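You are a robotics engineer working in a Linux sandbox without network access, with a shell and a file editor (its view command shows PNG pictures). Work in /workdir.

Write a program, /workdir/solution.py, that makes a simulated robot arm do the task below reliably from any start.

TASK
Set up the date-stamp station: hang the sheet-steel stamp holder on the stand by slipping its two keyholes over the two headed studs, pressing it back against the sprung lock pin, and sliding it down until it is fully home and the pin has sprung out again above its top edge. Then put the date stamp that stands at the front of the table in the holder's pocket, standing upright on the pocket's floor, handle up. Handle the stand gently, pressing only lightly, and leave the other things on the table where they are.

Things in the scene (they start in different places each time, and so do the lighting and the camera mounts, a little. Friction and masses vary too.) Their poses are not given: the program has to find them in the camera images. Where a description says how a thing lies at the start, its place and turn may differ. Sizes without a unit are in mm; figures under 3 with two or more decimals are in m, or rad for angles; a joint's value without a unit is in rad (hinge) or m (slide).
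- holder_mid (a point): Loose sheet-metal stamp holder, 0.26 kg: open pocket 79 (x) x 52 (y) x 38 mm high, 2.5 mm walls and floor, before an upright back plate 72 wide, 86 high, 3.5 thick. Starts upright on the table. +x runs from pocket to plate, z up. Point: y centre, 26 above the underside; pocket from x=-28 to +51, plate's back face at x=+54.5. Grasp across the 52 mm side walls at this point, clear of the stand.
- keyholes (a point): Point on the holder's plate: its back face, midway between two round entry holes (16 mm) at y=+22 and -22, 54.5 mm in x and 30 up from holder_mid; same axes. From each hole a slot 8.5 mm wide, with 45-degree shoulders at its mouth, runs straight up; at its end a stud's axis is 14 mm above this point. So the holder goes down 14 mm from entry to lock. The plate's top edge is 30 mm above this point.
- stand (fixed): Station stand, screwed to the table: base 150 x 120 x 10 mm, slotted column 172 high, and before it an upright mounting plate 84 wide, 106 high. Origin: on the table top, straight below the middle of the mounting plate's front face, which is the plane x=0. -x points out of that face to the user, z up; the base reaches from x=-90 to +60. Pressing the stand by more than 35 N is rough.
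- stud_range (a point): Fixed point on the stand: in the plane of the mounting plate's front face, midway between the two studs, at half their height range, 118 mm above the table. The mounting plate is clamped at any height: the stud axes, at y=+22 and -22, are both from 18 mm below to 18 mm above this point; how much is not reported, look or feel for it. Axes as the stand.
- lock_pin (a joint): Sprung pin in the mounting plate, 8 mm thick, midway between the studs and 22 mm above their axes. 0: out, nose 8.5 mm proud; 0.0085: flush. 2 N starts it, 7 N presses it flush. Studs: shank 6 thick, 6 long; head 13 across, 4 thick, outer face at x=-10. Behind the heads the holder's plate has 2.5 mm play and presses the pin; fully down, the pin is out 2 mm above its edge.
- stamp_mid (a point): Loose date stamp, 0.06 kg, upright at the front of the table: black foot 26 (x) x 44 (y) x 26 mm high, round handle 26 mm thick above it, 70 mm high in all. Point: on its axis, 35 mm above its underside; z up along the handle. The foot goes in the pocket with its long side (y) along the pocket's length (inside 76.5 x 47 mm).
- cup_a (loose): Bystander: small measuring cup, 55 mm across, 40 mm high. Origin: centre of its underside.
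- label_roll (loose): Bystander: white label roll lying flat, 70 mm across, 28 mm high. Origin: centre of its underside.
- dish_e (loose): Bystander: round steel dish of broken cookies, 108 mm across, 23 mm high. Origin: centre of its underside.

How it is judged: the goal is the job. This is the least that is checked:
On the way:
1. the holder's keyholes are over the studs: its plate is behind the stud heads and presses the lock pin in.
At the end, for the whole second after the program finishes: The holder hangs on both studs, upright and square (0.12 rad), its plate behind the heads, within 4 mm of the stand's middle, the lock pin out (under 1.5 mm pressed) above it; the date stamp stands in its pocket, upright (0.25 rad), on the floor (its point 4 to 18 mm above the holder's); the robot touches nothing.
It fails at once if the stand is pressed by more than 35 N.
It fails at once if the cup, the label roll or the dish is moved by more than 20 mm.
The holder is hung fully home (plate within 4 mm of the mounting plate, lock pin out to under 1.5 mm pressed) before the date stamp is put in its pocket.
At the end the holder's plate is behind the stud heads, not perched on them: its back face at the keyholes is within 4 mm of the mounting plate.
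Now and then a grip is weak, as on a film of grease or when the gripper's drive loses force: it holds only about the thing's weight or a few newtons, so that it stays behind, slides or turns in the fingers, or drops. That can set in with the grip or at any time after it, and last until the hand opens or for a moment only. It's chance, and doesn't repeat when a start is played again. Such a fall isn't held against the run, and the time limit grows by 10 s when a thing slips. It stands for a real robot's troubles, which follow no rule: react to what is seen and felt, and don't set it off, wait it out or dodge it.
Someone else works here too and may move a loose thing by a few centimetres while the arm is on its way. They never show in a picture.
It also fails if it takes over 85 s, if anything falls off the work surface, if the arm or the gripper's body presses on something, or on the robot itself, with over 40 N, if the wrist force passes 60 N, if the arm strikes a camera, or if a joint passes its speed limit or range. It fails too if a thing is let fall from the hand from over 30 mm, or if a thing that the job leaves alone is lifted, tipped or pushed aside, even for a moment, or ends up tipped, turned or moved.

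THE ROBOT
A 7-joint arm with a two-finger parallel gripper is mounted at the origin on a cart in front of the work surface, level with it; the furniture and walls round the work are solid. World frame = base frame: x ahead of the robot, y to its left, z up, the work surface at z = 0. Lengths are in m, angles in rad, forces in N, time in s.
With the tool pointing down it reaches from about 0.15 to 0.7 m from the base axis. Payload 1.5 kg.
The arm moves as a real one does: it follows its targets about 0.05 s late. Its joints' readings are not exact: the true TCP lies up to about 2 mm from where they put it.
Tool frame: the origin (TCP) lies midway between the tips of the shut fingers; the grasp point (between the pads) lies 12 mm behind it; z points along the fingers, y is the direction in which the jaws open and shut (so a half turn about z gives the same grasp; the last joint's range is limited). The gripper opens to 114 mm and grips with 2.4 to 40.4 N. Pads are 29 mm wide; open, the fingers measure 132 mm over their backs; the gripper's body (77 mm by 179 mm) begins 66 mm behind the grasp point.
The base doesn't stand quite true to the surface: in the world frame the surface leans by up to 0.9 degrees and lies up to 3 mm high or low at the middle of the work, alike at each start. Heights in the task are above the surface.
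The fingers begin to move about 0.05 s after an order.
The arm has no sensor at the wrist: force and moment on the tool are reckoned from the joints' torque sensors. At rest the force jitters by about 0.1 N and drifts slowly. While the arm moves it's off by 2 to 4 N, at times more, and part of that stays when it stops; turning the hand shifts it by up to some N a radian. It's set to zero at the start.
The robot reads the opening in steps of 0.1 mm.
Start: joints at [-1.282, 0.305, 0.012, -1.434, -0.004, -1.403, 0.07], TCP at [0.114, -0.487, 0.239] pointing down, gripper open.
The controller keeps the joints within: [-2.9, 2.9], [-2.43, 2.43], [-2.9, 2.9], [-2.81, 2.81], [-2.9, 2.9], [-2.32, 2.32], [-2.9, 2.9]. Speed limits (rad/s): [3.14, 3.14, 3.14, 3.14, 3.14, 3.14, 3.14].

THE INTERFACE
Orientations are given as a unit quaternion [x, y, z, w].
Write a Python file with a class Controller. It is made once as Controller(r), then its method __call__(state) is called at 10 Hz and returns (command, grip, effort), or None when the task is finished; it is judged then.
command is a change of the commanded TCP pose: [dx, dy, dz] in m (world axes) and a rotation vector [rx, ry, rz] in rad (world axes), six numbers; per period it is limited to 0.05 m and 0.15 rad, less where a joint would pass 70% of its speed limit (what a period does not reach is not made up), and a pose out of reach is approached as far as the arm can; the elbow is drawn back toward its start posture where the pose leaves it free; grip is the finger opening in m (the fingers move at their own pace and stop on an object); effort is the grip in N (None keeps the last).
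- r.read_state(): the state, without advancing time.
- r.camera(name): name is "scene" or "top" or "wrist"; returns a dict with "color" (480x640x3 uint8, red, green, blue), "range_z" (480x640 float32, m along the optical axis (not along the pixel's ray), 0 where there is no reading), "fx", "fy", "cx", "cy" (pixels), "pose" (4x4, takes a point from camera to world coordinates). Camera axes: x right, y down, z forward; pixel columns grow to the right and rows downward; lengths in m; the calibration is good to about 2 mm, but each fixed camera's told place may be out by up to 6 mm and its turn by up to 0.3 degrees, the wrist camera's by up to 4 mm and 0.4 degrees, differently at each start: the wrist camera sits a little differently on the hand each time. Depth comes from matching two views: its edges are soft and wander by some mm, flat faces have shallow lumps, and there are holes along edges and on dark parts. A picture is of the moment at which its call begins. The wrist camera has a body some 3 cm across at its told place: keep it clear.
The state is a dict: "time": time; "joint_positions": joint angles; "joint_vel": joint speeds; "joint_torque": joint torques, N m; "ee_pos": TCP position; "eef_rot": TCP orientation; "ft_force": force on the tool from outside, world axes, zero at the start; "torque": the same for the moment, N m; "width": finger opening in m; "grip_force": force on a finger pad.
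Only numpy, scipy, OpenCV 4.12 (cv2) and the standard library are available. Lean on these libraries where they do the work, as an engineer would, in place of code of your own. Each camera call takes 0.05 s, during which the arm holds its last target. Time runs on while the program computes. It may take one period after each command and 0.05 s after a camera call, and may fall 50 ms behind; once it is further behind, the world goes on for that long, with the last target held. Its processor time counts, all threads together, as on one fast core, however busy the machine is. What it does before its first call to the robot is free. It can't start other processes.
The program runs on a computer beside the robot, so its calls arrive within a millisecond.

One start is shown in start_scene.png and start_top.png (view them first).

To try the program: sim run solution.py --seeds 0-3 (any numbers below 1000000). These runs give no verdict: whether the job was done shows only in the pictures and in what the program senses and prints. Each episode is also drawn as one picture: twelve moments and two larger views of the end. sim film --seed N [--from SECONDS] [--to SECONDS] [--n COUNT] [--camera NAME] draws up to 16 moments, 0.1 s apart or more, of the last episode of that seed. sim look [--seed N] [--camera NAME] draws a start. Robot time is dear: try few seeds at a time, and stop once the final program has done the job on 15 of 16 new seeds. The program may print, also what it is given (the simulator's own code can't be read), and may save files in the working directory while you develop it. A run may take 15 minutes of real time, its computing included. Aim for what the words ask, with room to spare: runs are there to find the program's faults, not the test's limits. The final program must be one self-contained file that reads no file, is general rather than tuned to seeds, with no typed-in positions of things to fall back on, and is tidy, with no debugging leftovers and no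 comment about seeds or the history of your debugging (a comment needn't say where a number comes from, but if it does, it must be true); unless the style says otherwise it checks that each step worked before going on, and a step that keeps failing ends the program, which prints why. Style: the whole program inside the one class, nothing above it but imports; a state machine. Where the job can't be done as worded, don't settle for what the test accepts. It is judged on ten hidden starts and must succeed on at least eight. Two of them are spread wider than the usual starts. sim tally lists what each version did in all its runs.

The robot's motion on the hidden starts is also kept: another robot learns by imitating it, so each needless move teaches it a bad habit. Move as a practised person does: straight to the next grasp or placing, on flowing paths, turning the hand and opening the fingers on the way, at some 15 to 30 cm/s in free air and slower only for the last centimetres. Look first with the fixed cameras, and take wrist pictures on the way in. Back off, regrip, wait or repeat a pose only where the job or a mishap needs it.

View /workdir/start_scene.png

View /workdir/start_top.png

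```bash
cd /workdir; ls -la; sim --help; sim run --help; sim look --help; sim film --help; python3 -c "import numpy, scipy, cv2; print(numpy.__version__, scipy.__version__, cv2.__version__)"; nproc
```

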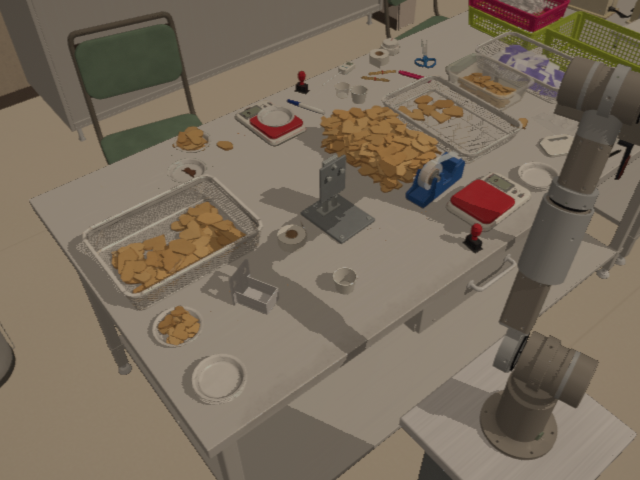

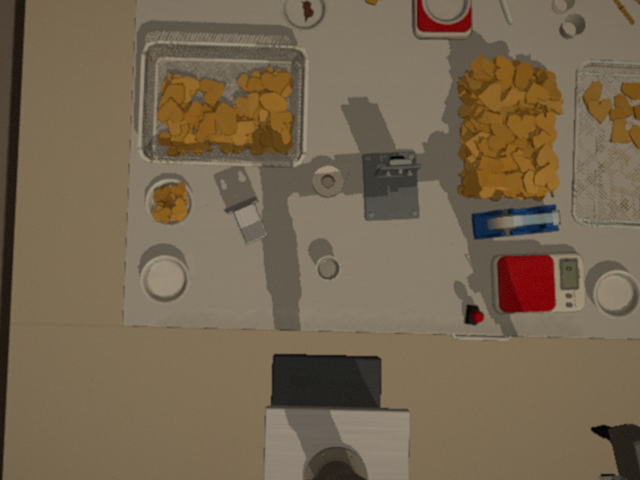

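```text
total 760
drwxr-xr-x  3 agent agent   4096 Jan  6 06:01 .
drwxr-xr-x 23 root  root    4096 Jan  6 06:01 ..
drwxr-xr-x  2 agent agent   4096 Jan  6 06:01 pics
-rw-r--r--  1 agent agent 344002 Jan  1  1970 start_scene.png
-rw-r--r--  1 agent agent 419237 Jan  1  1970 start_top.png
usage: sim [-h] {run,look,film,tally} ...

positional arguments:
  {run,look,film,tally}

options:
  -h, --help            show this help message and exit
usage: sim run [-h] [--seeds SEEDS] [--film] program

positional arguments:
  program

options:
  -h, --help     show this help message and exit
  --seeds SEEDS
  --film
usage: sim look [-h] [--seed SEED] [--camera CAMERA]

options:
  -h, --help       show this help message and exit
  --seed SEED
  --camera CAMERA
usage: sim film [-h] [--seed SEED] [--from START] [--to STOP] [--n N]
                [--camera CAMERA]

options:
  -h, --help       show this help message and exit
  --seed SEED
  --from START
  --to STOP
  --n N
  --camera CAMERA
2.3.5 1.16.1 4.12.0
4
```

```bash
cd /workdir; for s in 1 2 3 4 5 6; do sim look --seed $s --camera top; done; sim look --seed 1 --camera wrist; ls pics; sim tally
```

```text
picture: /workdir/pics/look_1.png
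picture: /workdir/pics/look_2.png
picture: /workdir/pics/look_3.png
picture: /workdir/pics/look_4.png
picture: /workdir/pics/look_5.png
picture: /workdir/pics/look_6.png
picture: /workdir/pics/look_7.png
look_1.png
look_2.png
look_3.png
look_4.png
look_5.png
look_6.png
look_7.png
no runs yet
```

```bash
cd /workdir; python3 -c "
import cv2,numpy as np
im=[cv2.imread(f'pics/look_{i}.png') for i in range(1,8)]
print([i.shape for i in im])
cv2.imwrite('m.png',np.vstack([np.hstack(im[0:3]),np.hstack(im[3:6])]))"
```

View /workdir/m.png

View /workdir/pics/look_7.png

```text
[(480, 640, 3), (480, 640, 3), (480, 640, 3), (480, 640, 3), (480, 640, 3), (480, 640, 3), (480, 640, 3)]
```

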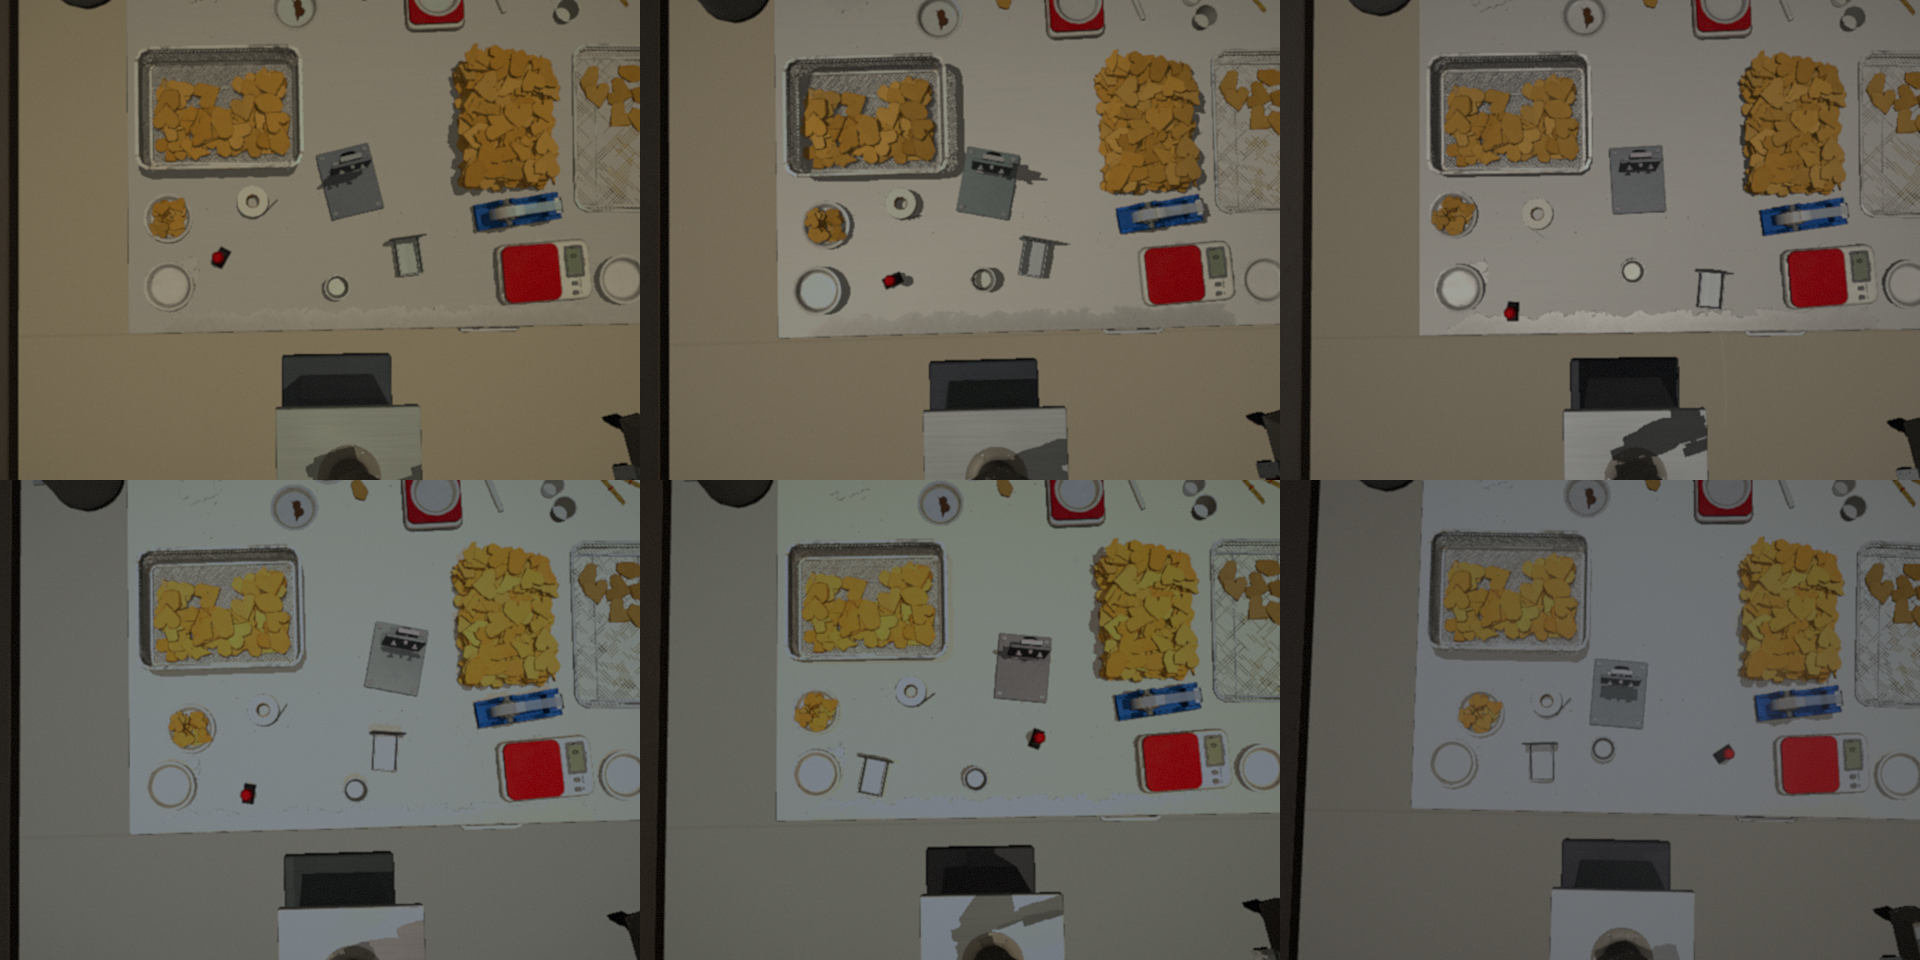

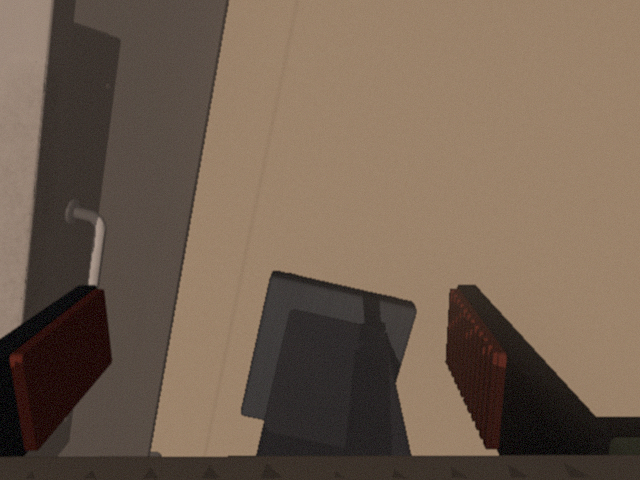

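```bash
cd /workdir; mkdir -p d; cat > grab.py <<'E'
import numpy as np, pickle, os, glob
class Controller:
    def __init__(s,r): s.r=r
    def __call__(s,st):
        d={n:s.r.camera(n) for n in('scene','top','wrist')}
        d['top2']=s.r.camera('top'); d['scene2']=s.r.camera('scene')
        d['st']=st
        k=len(glob.glob('/workdir/d/g*.pkl'))
        pickle.dump(d,open(f'/workdir/d/g{k}_{os.getpid()}.pkl','wb'))
        print(k,st)
        for n in('scene','top','wrist'): print(n,d[n]['fx'],d[n]['fy'],d[n]['cx'],d[n]['cy'],np.round(d[n]['pose'],4))
        return None
E
time sim run grab.py --seeds 0-3; ls d
```

```text
seed 0: ran (1.55 s)
  peaks (forces smoothed over 0.04 s; joint_speed as a share of its limit): {'wrist_N': 0.41, 'joint_speed': 0.01}
  printed:
    3 {'time': 0.0, 'joint_positions': array([-1.28409403e+00,  3.04904436e-01,  1.45069199e-02, -1.43874214e+00,
            1.12093634e-03, -1.39998010e+00,  6.82947559e-02]), 'joint_vel': array([-0.00876977, -0.00188388,  0.00049722, -0.00029383,  0.0007008 ,
            0.00278304,  0.00602497]), 'joint_torque': array([ 2.70601807e-01, -1.98814753e+01, -3.60771460e-01,  8.29473227e+00,
           -3.43141731e-01, -4.64109361e-03,  2.07548321e-02]), 'ee_pos': array([ 0.11586582, -0.48543462,  0.23648143]), 'eef_rot': array([ 7.84209977e-01, -6.20488725e-01,  7.16925105e-04, -2.81802943e-03]), 'ft_force': array([0., 0., 0.]), 'torque': array([-0.00402182, -0.00260146, -0.00604945]), 'grip_force': 0.0, 'width': 0.11424}
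    scene 621.0481142688568 621.0481142688568 311.79740805689784 239.44636760618394 [[-0.6302 -0.5585  0.5394 -0.2244]
     [-0.7764  0.4629 -0.4278  0.6401]
     [-0.0107 -0.6884 -0.7253  1.0897]
     [ 0.      0.      0.      1.    ]]
    top 657.5117578643966 657.5117578643966 318.1239878063478 237.1514205237405 [[ 0.0027 -0.9986  0.0521  0.4798]
     [-1.     -0.0029 -0.0027  0.0868]
     [ 0.0028 -0.0521 -0.9986  1.4614]
     [ 0.      0.      0.      1.    ]]
    wrist 521.9406640449188 521.9406640449188 327.295014036755 239.0450060453521 [[-0.9733 -0.2236 -0.052   0.1169]
     [-0.2295  0.9423  0.2436 -0.5569]
     [-0.0055  0.249  -0.9685  0.4001]
     [ 0.      0.      0.      1.    ]]
seed 1: ran (1.55 s)
  peaks (forces smoothed over 0.04 s; joint_speed as a share of its limit): {'wrist_N': 0.41, 'joint_speed': 0.01}
  printed:
    2 {'time': 0.0, 'joint_positions': array([-1.28409104e+00,  3.04907178e-01,  1.45027477e-02, -1.43874512e+00,
            1.12178146e-03, -1.39997219e+00,  6.82888426e-02]), 'joint_vel': array([-0.00859259, -0.0014339 ,  0.00280891,  0.00075438,  0.0008529 ,
            0.00186332,  0.0063721 ]), 'joint_torque': array([ 2.73599552e-01, -1.98591693e+01, -3.50048119e-01,  8.32128515e+00,
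           -3.23271767e-01,  3.92599989e-03,  2.04055791e-02]), 'ee_pos': array([ 0.11586601, -0.48543583,  0.23647905]), 'eef_rot': array([ 7.84211453e-01, -6.20486861e-01,  7.17723992e-04, -2.81725369e-03]), 'ft_force': array([0., 0., 0.]), 'torque': array([ 0.00596966, -0.0136583 ,  0.00404095]), 'grip_force': 0.0, 'width': 0.11424}
    scene 621.0481142688568 621.0481142688568 311.79740805689784 239.44636760618394 [[-0.5947 -0.5821  0.5545 -0.2082]
     [-0.8039  0.4272 -0.4137  0.6585]
     [ 0.0039 -0.6918 -0.7221  1.0921]
     [ 0.      0.      0.      1.    ]]
    top 657.5117578643966 657.5117578643966 318.1239878063478 237.1514205237405 [[-0.0192 -0.9994  0.0285  0.4795]
     [-0.9998  0.019  -0.0075  0.0761]
     [ 0.007  -0.0286 -0.9996  1.4569]
     [ 0.      0.      0.      1.    ]]
    wrist 521.9406640449188 521.9406640449188 327.295014036755 239.0450060453521 [[-0.9733 -0.2236 -0.052   0.1169]
     [-0.2295  0.9423  0.2436 -0.5569]
     [-0.0055  0.249  -0.9685  0.4001]
     [ 0.      0.      0.      1.    ]]
seed 2: ran (1.55 s)
  peaks (forces smoothed over 0.04 s; joint_speed as a share of its limit): {'wrist_N': 0.41, 'joint_speed': 0.01}
  printed:
    0 {'time': 0.0, 'joint_positions': array([-1.28408702e+00,  3.04907280e-01,  1.45046718e-02, -1.43874242e+00,
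            1.11852657e-03, -1.39996979e+00,  6.82908364e-02]), 'joint_vel': array([-0.0068028 , -0.00095047,  0.00222682, -0.00117716,  0.00070332,
            0.00124508,  0.00599756]), 'joint_torque': array([ 2.70199397e-01, -1.98796437e+01, -3.83386304e-01,  8.29448897e+00,
           -3.37030745e-01, -3.12721241e-03, -3.37270884e-03]), 'ee_pos': array([ 0.11586843, -0.48543731,  0.23648004]), 'eef_rot': array([ 7.84212827e-01, -6.20485134e-01,  7.19034290e-04, -2.81475752e-03]), 'ft_force': array([0., 0., 0.]), 'torque': array([ 0.00150344,  0.00784353, -0.00427188]), 'grip_force': 0.0, 'width': 0.11424}
    scene 621.0481142688568 621.0481142688568 311.79740805689784 239.44636760618394 [[-0.6015 -0.5829  0.5463 -0.2289]
     [-0.7988  0.4314 -0.4193  0.6398]
     [ 0.0087 -0.6886 -0.7251  1.0983]
     [ 0.      0.      0.      1.    ]]
    top 657.5117578643966 657.5117578643966 318.1239878063478 237.1514205237405 [[-0.0295 -0.9983  0.0498  0.4661]
     [-0.9996  0.0296  0.0015  0.0686]
     [-0.0029 -0.0498 -0.9988  1.486 ]
     [ 0.      0.      0.      1.    ]]
    wrist 521.9406640449188 521.9406640449188 327.295014036755 239.0450060453521 [[-0.9733 -0.2236 -0.052   0.1169]
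     [-0.2295  0.9423  0.2436 -0.5569]
     [-0.0055  0.249  -0.9685  0.4001]
     [ 0.      0.      0.      1.    ]]
seed 3: ran (1.55 s)
  peaks (forces smoothed over 0.04 s; joint_speed as a share of its limit): {'wrist_N': 0.41, 'joint_speed': 0.01}
  printed:
    1 {'time': 0.0, 'joint_positions': array([-1.28408992e+00,  3.04906742e-01,  1.45016838e-02, -1.43874276e+00,
            1.12580795e-03, -1.39997376e+00,  6.82917797e-02]), 'joint_vel': array([-0.00743527, -0.00071133,  0.00126158, -0.00089505,  0.0001163 ,
            0.00020636,  0.00583955]), 'joint_torque': array([ 2.92845872e-01, -1.98701183e+01, -3.71740551e-01,  8.27411789e+00,
           -3.37610662e-01,  9.81979014e-03,  2.50609512e-02]), 'ee_pos': array([ 0.11586738, -0.48543573,  0.23648002]), 'eef_rot': array([ 7.84210360e-01, -6.20488236e-01,  7.19249493e-04, -2.81841398e-03]), 'ft_force': array([0., 0., 0.]), 'torque': array([-0.00397307, -0.00552328, -0.00844606]), 'grip_force': 0.0, 'width': 0.11424}
    scene 621.0481142688568 621.0481142688568 311.79740805689784 239.44636760618394 [[-0.5814 -0.5995  0.5502 -0.2193]
     [-0.8132  0.4067 -0.4162  0.6515]
     [ 0.0258 -0.6894 -0.7239  1.1025]
     [ 0.      0.      0.      1.    ]]
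    top 657.5117578643966 657.5117578643966 318.1239878063478 237.1514205237405 [[-1.2500e-02 -9.9930e-01  3.6000e-02  4.8130e-01]
     [-9.9990e-01  1.2600e-02  9.0000e-04  6.8200e-02]
     [-1.3000e-03 -3.6000e-02 -9.9940e-01  1.4807e+00]
     [ 0.0000e+00  0.0000e+00  0.0000e+00  1.0000e+00]]
    wrist 521.9406640449188 521.9406640449188 327.295014036755 239.0450060453521 [[-0.9733 -0.2236 -0.052   0.1169]
     [-0.2295  0.9423  0.2436 -0.5569]
     [-0.0055  0.249  -0.9685  0.4001]
     [ 0.      0.      0.      1.    ]]
4 run
g0_978.pkl
g1_977.pkl
g2_976.pkl
g3_974.pkl

real	0m13.702s
user	0m0.031s
sys	0m0.032s
```

```bash
cd /workdir; cat > u.py <<'E'
import numpy as np, cv2, pickle, glob
from scipy.spatial.transform import Rotation as R
def cloud(c):
    z=c['range_z']; v,u=np.mgrid[:480,:640]
    P=np.dstack([(u-c['cx'])/c['fx']*z,(v-c['cy'])/c['fy']*z,z])
    return P@c['pose'][:3,:3].T+c['pose'][:3,3], z>0
def hm(c,lo=-0.01,hi=0.19):
    P,ok=cloud(c)
    im=cv2.applyColorMap(np.clip((P[...,2]-lo)/(hi-lo)*255,0,255).astype(np.uint8),cv2.COLORMAP_TURBO); im[~ok]=0
    return im
def bgr(c): return np.ascontiguousarray(c['color'][...,::-1])
E
python3 -c "
from u import *
d=pickle.load(open(glob.glob('d/g3*')[0],'rb'))
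a=np.hstack([bgr(d['top'])[100:340,120:540],hm(d['top'],hi=.12)[100:340,120:540]])
b=np.hstack([bgr(d['scene'])[120:360,120:540],hm(d['scene'])[120:360,120:540]])
cv2.imwrite('m.png',cv2.resize(np.vstack([a,b]),None,fx=2.3,fy=2.3,interpolation=cv2.INTER_NEAREST))
st=d['st'];T=np.eye(4);T[:3,:3]=R.from_quat(st['eef_rot']).as_matrix();T[:3,3]=st['ee_pos']
print(T.round(3));print((np.linalg.inv(T)@d['wrist']['pose']).round(4))
for n in ['top','scene']:
  a,b=d[n]['range_z'],d[n+'2']['range_z'];k=(a>0)&(b>0);print(np.median(abs(a-b)[k]))
"
```

View /workdir/m.png

```text
[[ 0.23  -0.973  0.005  0.116]
 [-0.973 -0.23   0.004 -0.485]
 [-0.002 -0.005 -1.     0.236]
 [ 0.     0.     0.     1.   ]]
[[-5.000e-04 -9.691e-01 -2.467e-01  6.940e-02]
 [ 1.000e+00 -4.000e-04 -3.000e-04  1.460e-02]
 [ 2.000e-04 -2.467e-01  9.691e-01 -1.639e-01]
 [ 0.000e+00  0.000e+00  0.000e+00  1.000e+00]]
0.0042364597
0.0045838356
```

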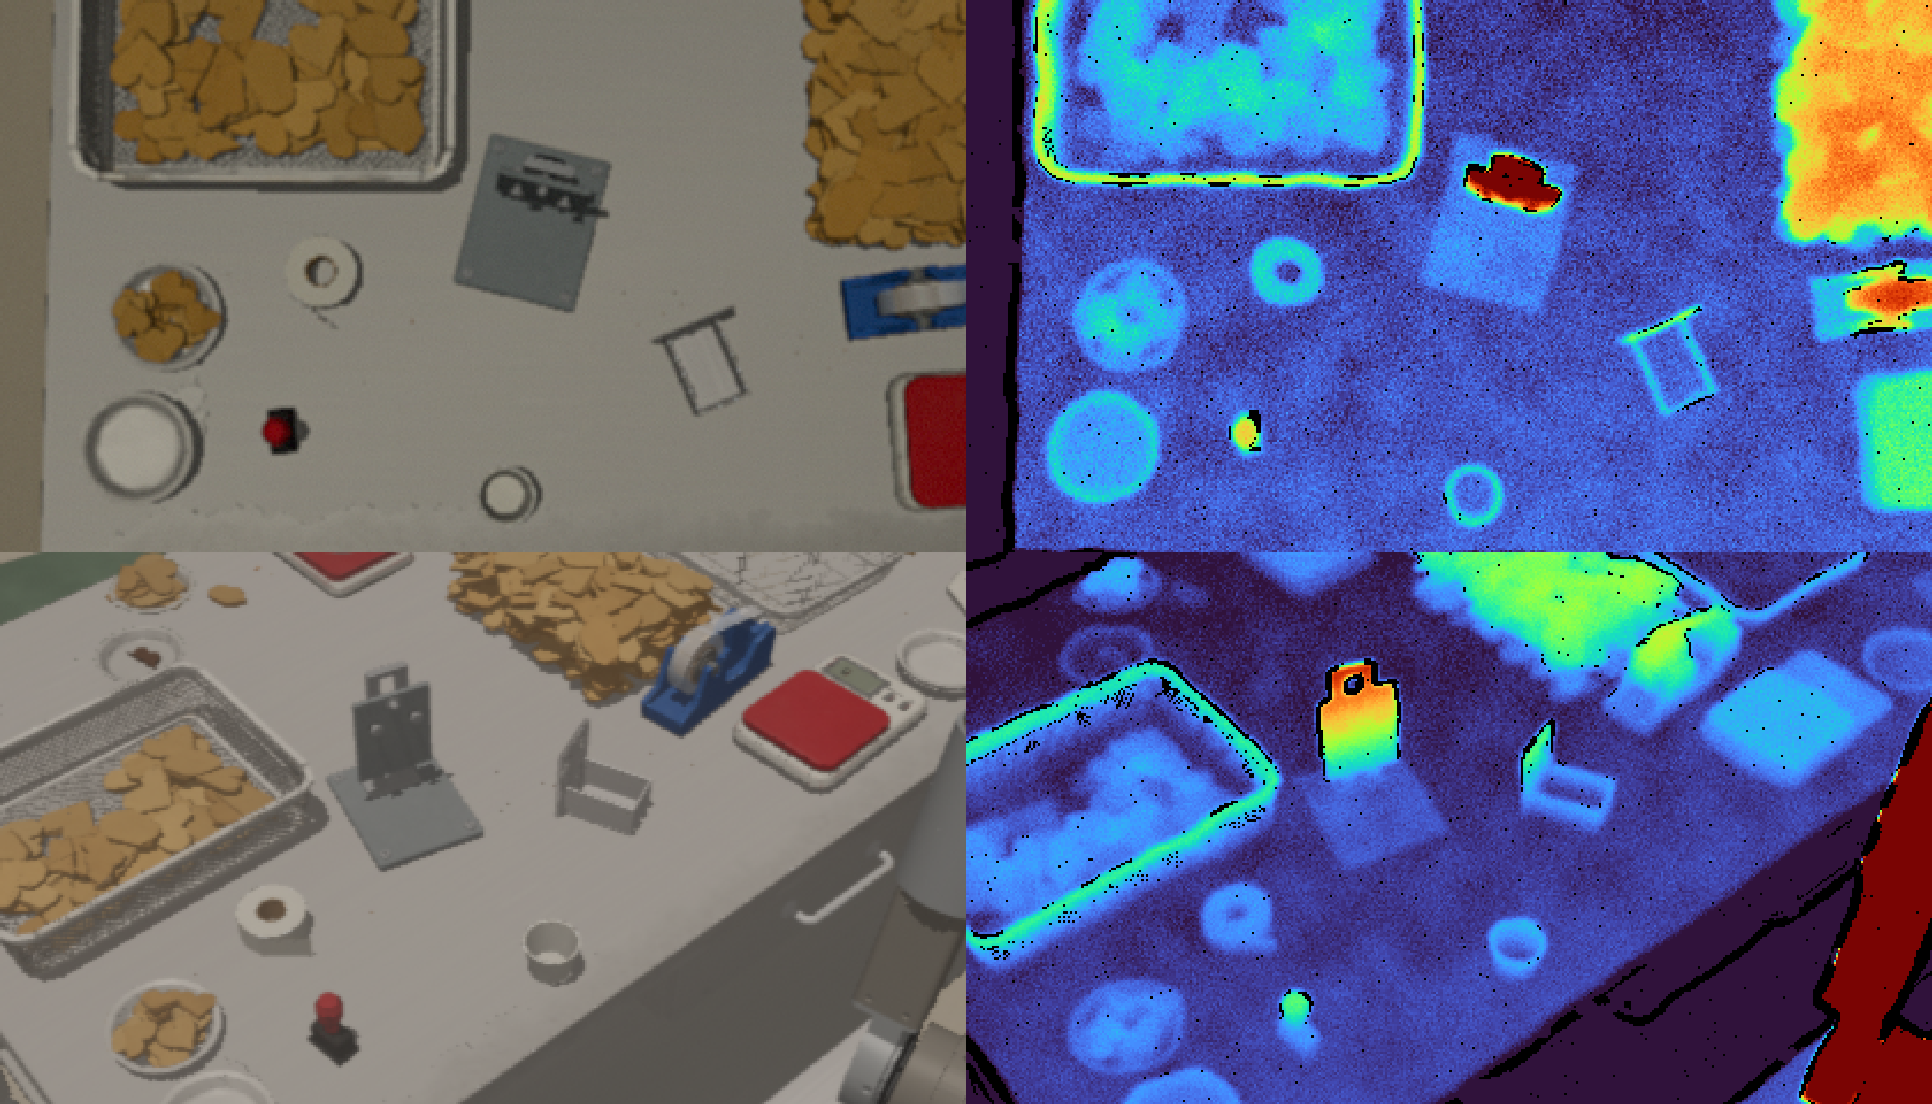

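```bash
cd /workdir; cat > c1.py <<'E'
from u import *
import time
RES=0.0025; X0,Y0,NX,NY=0.2,-0.55,260,440
def plane(P):
    P=P[(abs(P[:,2])<0.02)&(P[:,0]>.25)&(P[:,0]<.85)&(abs(P[:,1])<.5)][::7]
    A=np.c_[P[:,:2],np.ones(len(P))];k=np.ones(len(P),bool)
    for t in(.01,.006,.005,.005):
        c=np.linalg.lstsq(A[k],P[k,2],rcond=None)[0];k=abs(A@c-P[:,2])<t
    return c
def grid(c):
    P,ok=cloud(c);P=P[ok];pl=plane(P)
    h=P[:,2]-P[:,:2]@pl[:2]-pl[2]
    i=np.round((P[:,0]-X0)/RES).astype(int);j=np.round((P[:,1]-Y0)/RES).astype(int)
    k=(i>=0)&(i<NX)&(j>=0)&(j<NY)&(h>-.03)&(h<.2)
    G=np.full((NX,NY),-1,np.float32);np.maximum.at(G,(i[k],j[k]),h[k].astype(np.float32))
    return G,pl
rows=[]
for f in sorted(glob.glob('d/g*')):
    d=pickle.load(open(f,'rb'));r=[]
    for n in('top','scene'):
        G,pl=grid(d[n]);print(f,n,pl, pl@[.5,0,1])
        im=cv2.applyColorMap(np.clip(G/.18*255,0,255).astype(np.uint8),cv2.COLORMAP_TURBO);im[G<-.5]=0;r.append(im[::-1,::-1])
    rows.append(np.vstack(r))
cv2.imwrite('m.png',cv2.resize(np.vstack([np.hstack(rows[:2]),np.hstack(rows[2:4])]),None,fx=1.7,fy=1.7,interpolation=cv2.INTER_NEAREST))
E
python3 c1.py
```

View /workdir/m.png

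```text
d/g0_978.pkl top [-0.0092711   0.00150699  0.01205418] 0.007418630970280604
d/g0_978.pkl scene [-0.00726762  0.00358598 -0.00201913] -0.00565294281142523
d/g1_977.pkl top [-0.01115912 -0.0051477   0.01104711] 0.005467545821251727
d/g1_977.pkl scene [-0.00883574 -0.00329859  0.00863687] 0.004218995534731694
d/g2_976.pkl top [-0.01290106  0.0032612   0.0105236 ] 0.004073068275410649
d/g2_976.pkl scene [-0.00743071  0.0021997  -0.00149833] -0.005213687697303158
d/g3_974.pkl top [-0.01145207 -0.00054382  0.00773008] 0.0020040475650548338
d/g3_974.pkl scene [-0.0158498   0.00309649  0.00891363] 0.0009887355578347534
```

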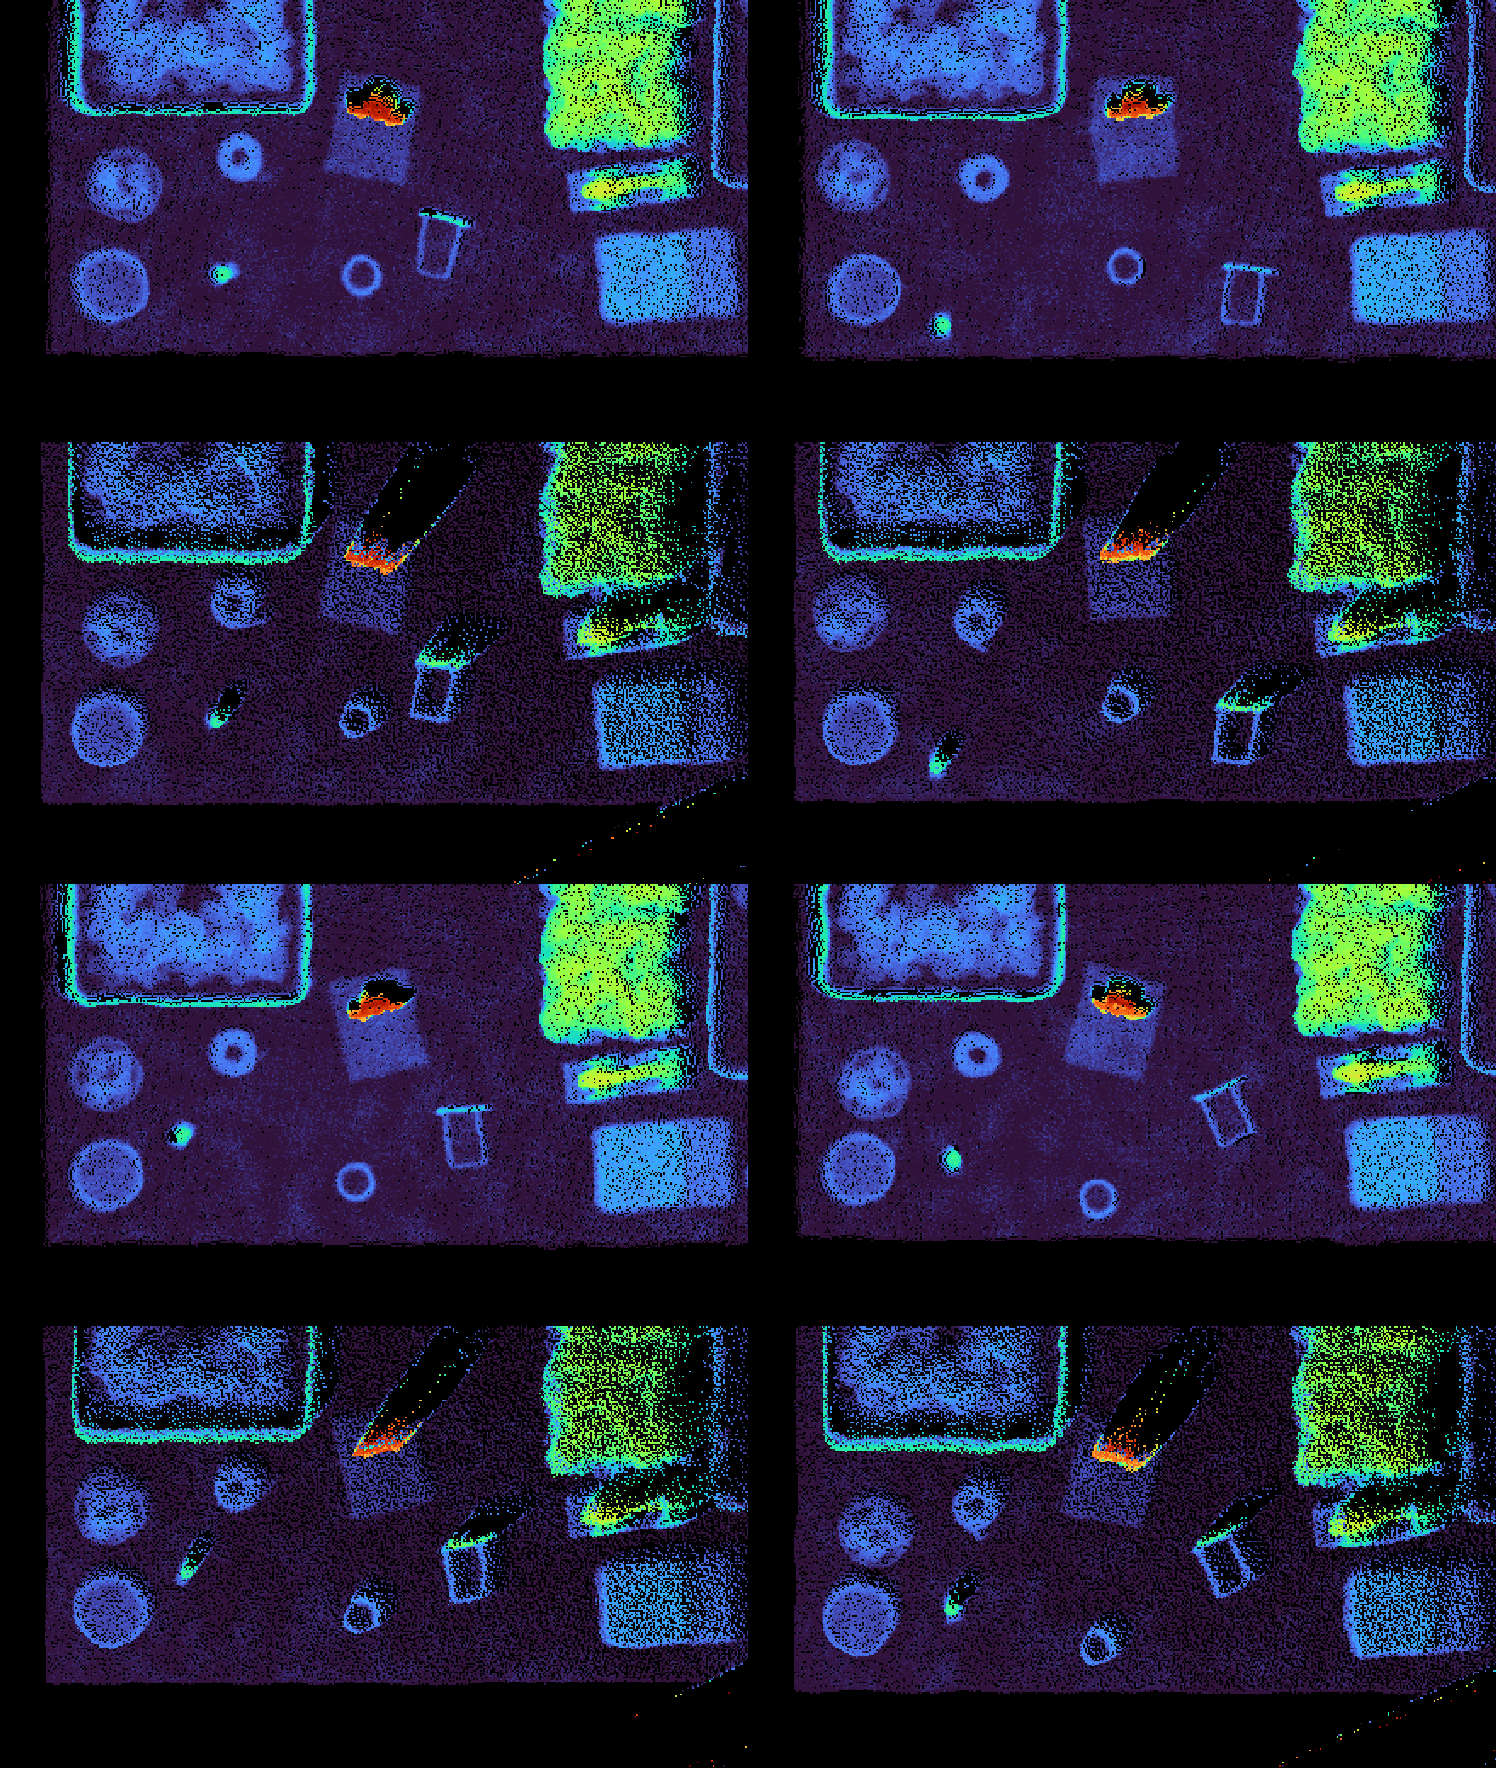

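```bash
cd /workdir; cat > c2.py <<'E'
from u import *
import time
RES=0.0025; X0,Y0,NX,NY=0.15,-0.55,280,440
def plane(P):
    P=P[::11];P=P[(abs(P[:,2])<0.02)&(P[:,0]>.25)&(P[:,0]<.85)&(abs(P[:,1])<.5)]
    A=np.c_[P[:,:2],np.ones(len(P))];k=np.ones(len(P),bool)
    for t in(.01,.006,.005,.005):
        c=np.linalg.lstsq(A[k],P[k,2],rcond=None)[0];k=abs(A@c-P[:,2])<t
    return c
def grid(c):
    P,ok=cloud(c);P=P[ok];pl=plane(P)
    h=P[:,2]-P[:,:2]@pl[:2]-pl[2]
    i=np.round((P[:,0]-X0)/RES).astype(int);j=np.round((P[:,1]-Y0)/RES).astype(int)
    k=(i>=0)&(i<NX)&(j>=0)&(j<NY)&(h>-.03)&(h<.2)
    f=i[k]*NY+j[k]
    S=np.bincount(f,h[k],NX*NY).reshape(NX,NY).astype(np.float32);N=np.bincount(f,None,NX*NY).reshape(NX,NY).astype(np.float32)
    return cv2.GaussianBlur(S,(0,0),.7)/(cv2.GaussianBlur(N,(0,0),.7)+1e-3),pl
def tmpl(boxes,yaw,n):
    g=(np.arange(2*(2*n+1))/2-.25-n)*RES*1000;X,Y=np.meshgrid(g,g,indexing='ij')
    x=X*np.cos(yaw)+Y*np.sin(yaw);y=-X*np.sin(yaw)+Y*np.cos(yaw)
    T=np.zeros(X.shape,np.float32)
    for x0,x1,hy,h in boxes: T[(x>x0)&(x<x1)&(abs(y)<hy)]=h/1000
    return cv2.GaussianBlur(cv2.resize(T,None,fx=.5,fy=.5,interpolation=cv2.INTER_AREA),(0,0),1.)
HB=[(-42,42,27.5,30),(-36,38,22,2),(36,44,38,40)]
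def find(G,boxes,n,yaws):
    best=[]
    for y in yaws:
        M=cv2.matchTemplate(G,tmpl(boxes,y,n),cv2.TM_CCOEFF_NORMED);_,m,_,l=cv2.minMaxLoc(M)
        best.append((round(m,3),round(X0+(l[1]+n)*RES,4),round(Y0+(l[0]+n)*RES,4),round(y,3)))
    return sorted(best)[::-1]
if __name__=='__main__':
  for f in sorted(glob.glob('d/g*')):
    d=pickle.load(open(f,'rb'));t=time.time();G,pl=grid(d['top']);t1=time.time()
    b=find(np.clip(G,0,.04),HB,24,np.radians(np.arange(-180,180,6)));print(f,'holder',b[0],[x for x in b if abs(x[3]-b[0][3])>.5][0],[x for x in b if abs(x[1]-b[0][1])+abs(x[2]-b[0][2])>.05][:1],t1-t,time.time()-t1)
    b=find(np.clip(G,0,.015),[(-75,75,60,10),(5,35,42,15)],36,np.radians(np.arange(-60,60,2)));print('  stand',b[0])
E
python3 c2.py
```

```text
d/g0_978.pkl holder (1.0, 0.2325, 0.14, np.float64(-2.932)) (1.0, 0.2325, 0.0125, np.float64(2.199)) [(1.0, 0.2325, 0.0125, np.float64(2.199))] 0.3068678379058838 0.16419386863708496
  stand (0.9, 0.6625, -0.0025, np.float64(-0.175))
d/g1_977.pkl holder (0.924, 0.415, -0.18, np.float64(-0.105)) (0.677, 0.4175, -0.18, np.float64(3.037)) [(0.509, 0.6475, 0.11, np.float64(0.314))] 0.048554182052612305 0.18194818496704102
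  stand (0.917, 0.6625, -0.02, np.float64(0.035))
d/g2_976.pkl holder (1.0, 0.25, -0.4325, np.float64(-1.152)) (0.995, 0.25, -0.4325, np.float64(-2.827)) [(0.917, 0.4775, -0.135, np.float64(0.105))] 0.049971580505371094 0.17454910278320312
  stand (0.914, 0.645, -0.0075, np.float64(0.209))
d/g3_974.pkl holder (1.0, 0.225, 0.0925, np.float64(0.105)) (1.0, 0.225, 0.045, np.float64(-1.047)) [(1.0, 0.225, 0.04, np.float64(-0.314))] 0.06840705871582031 0.16554665565490723
  stand (0.867, 0.645, 0.0075, np.float64(-0.244))
```

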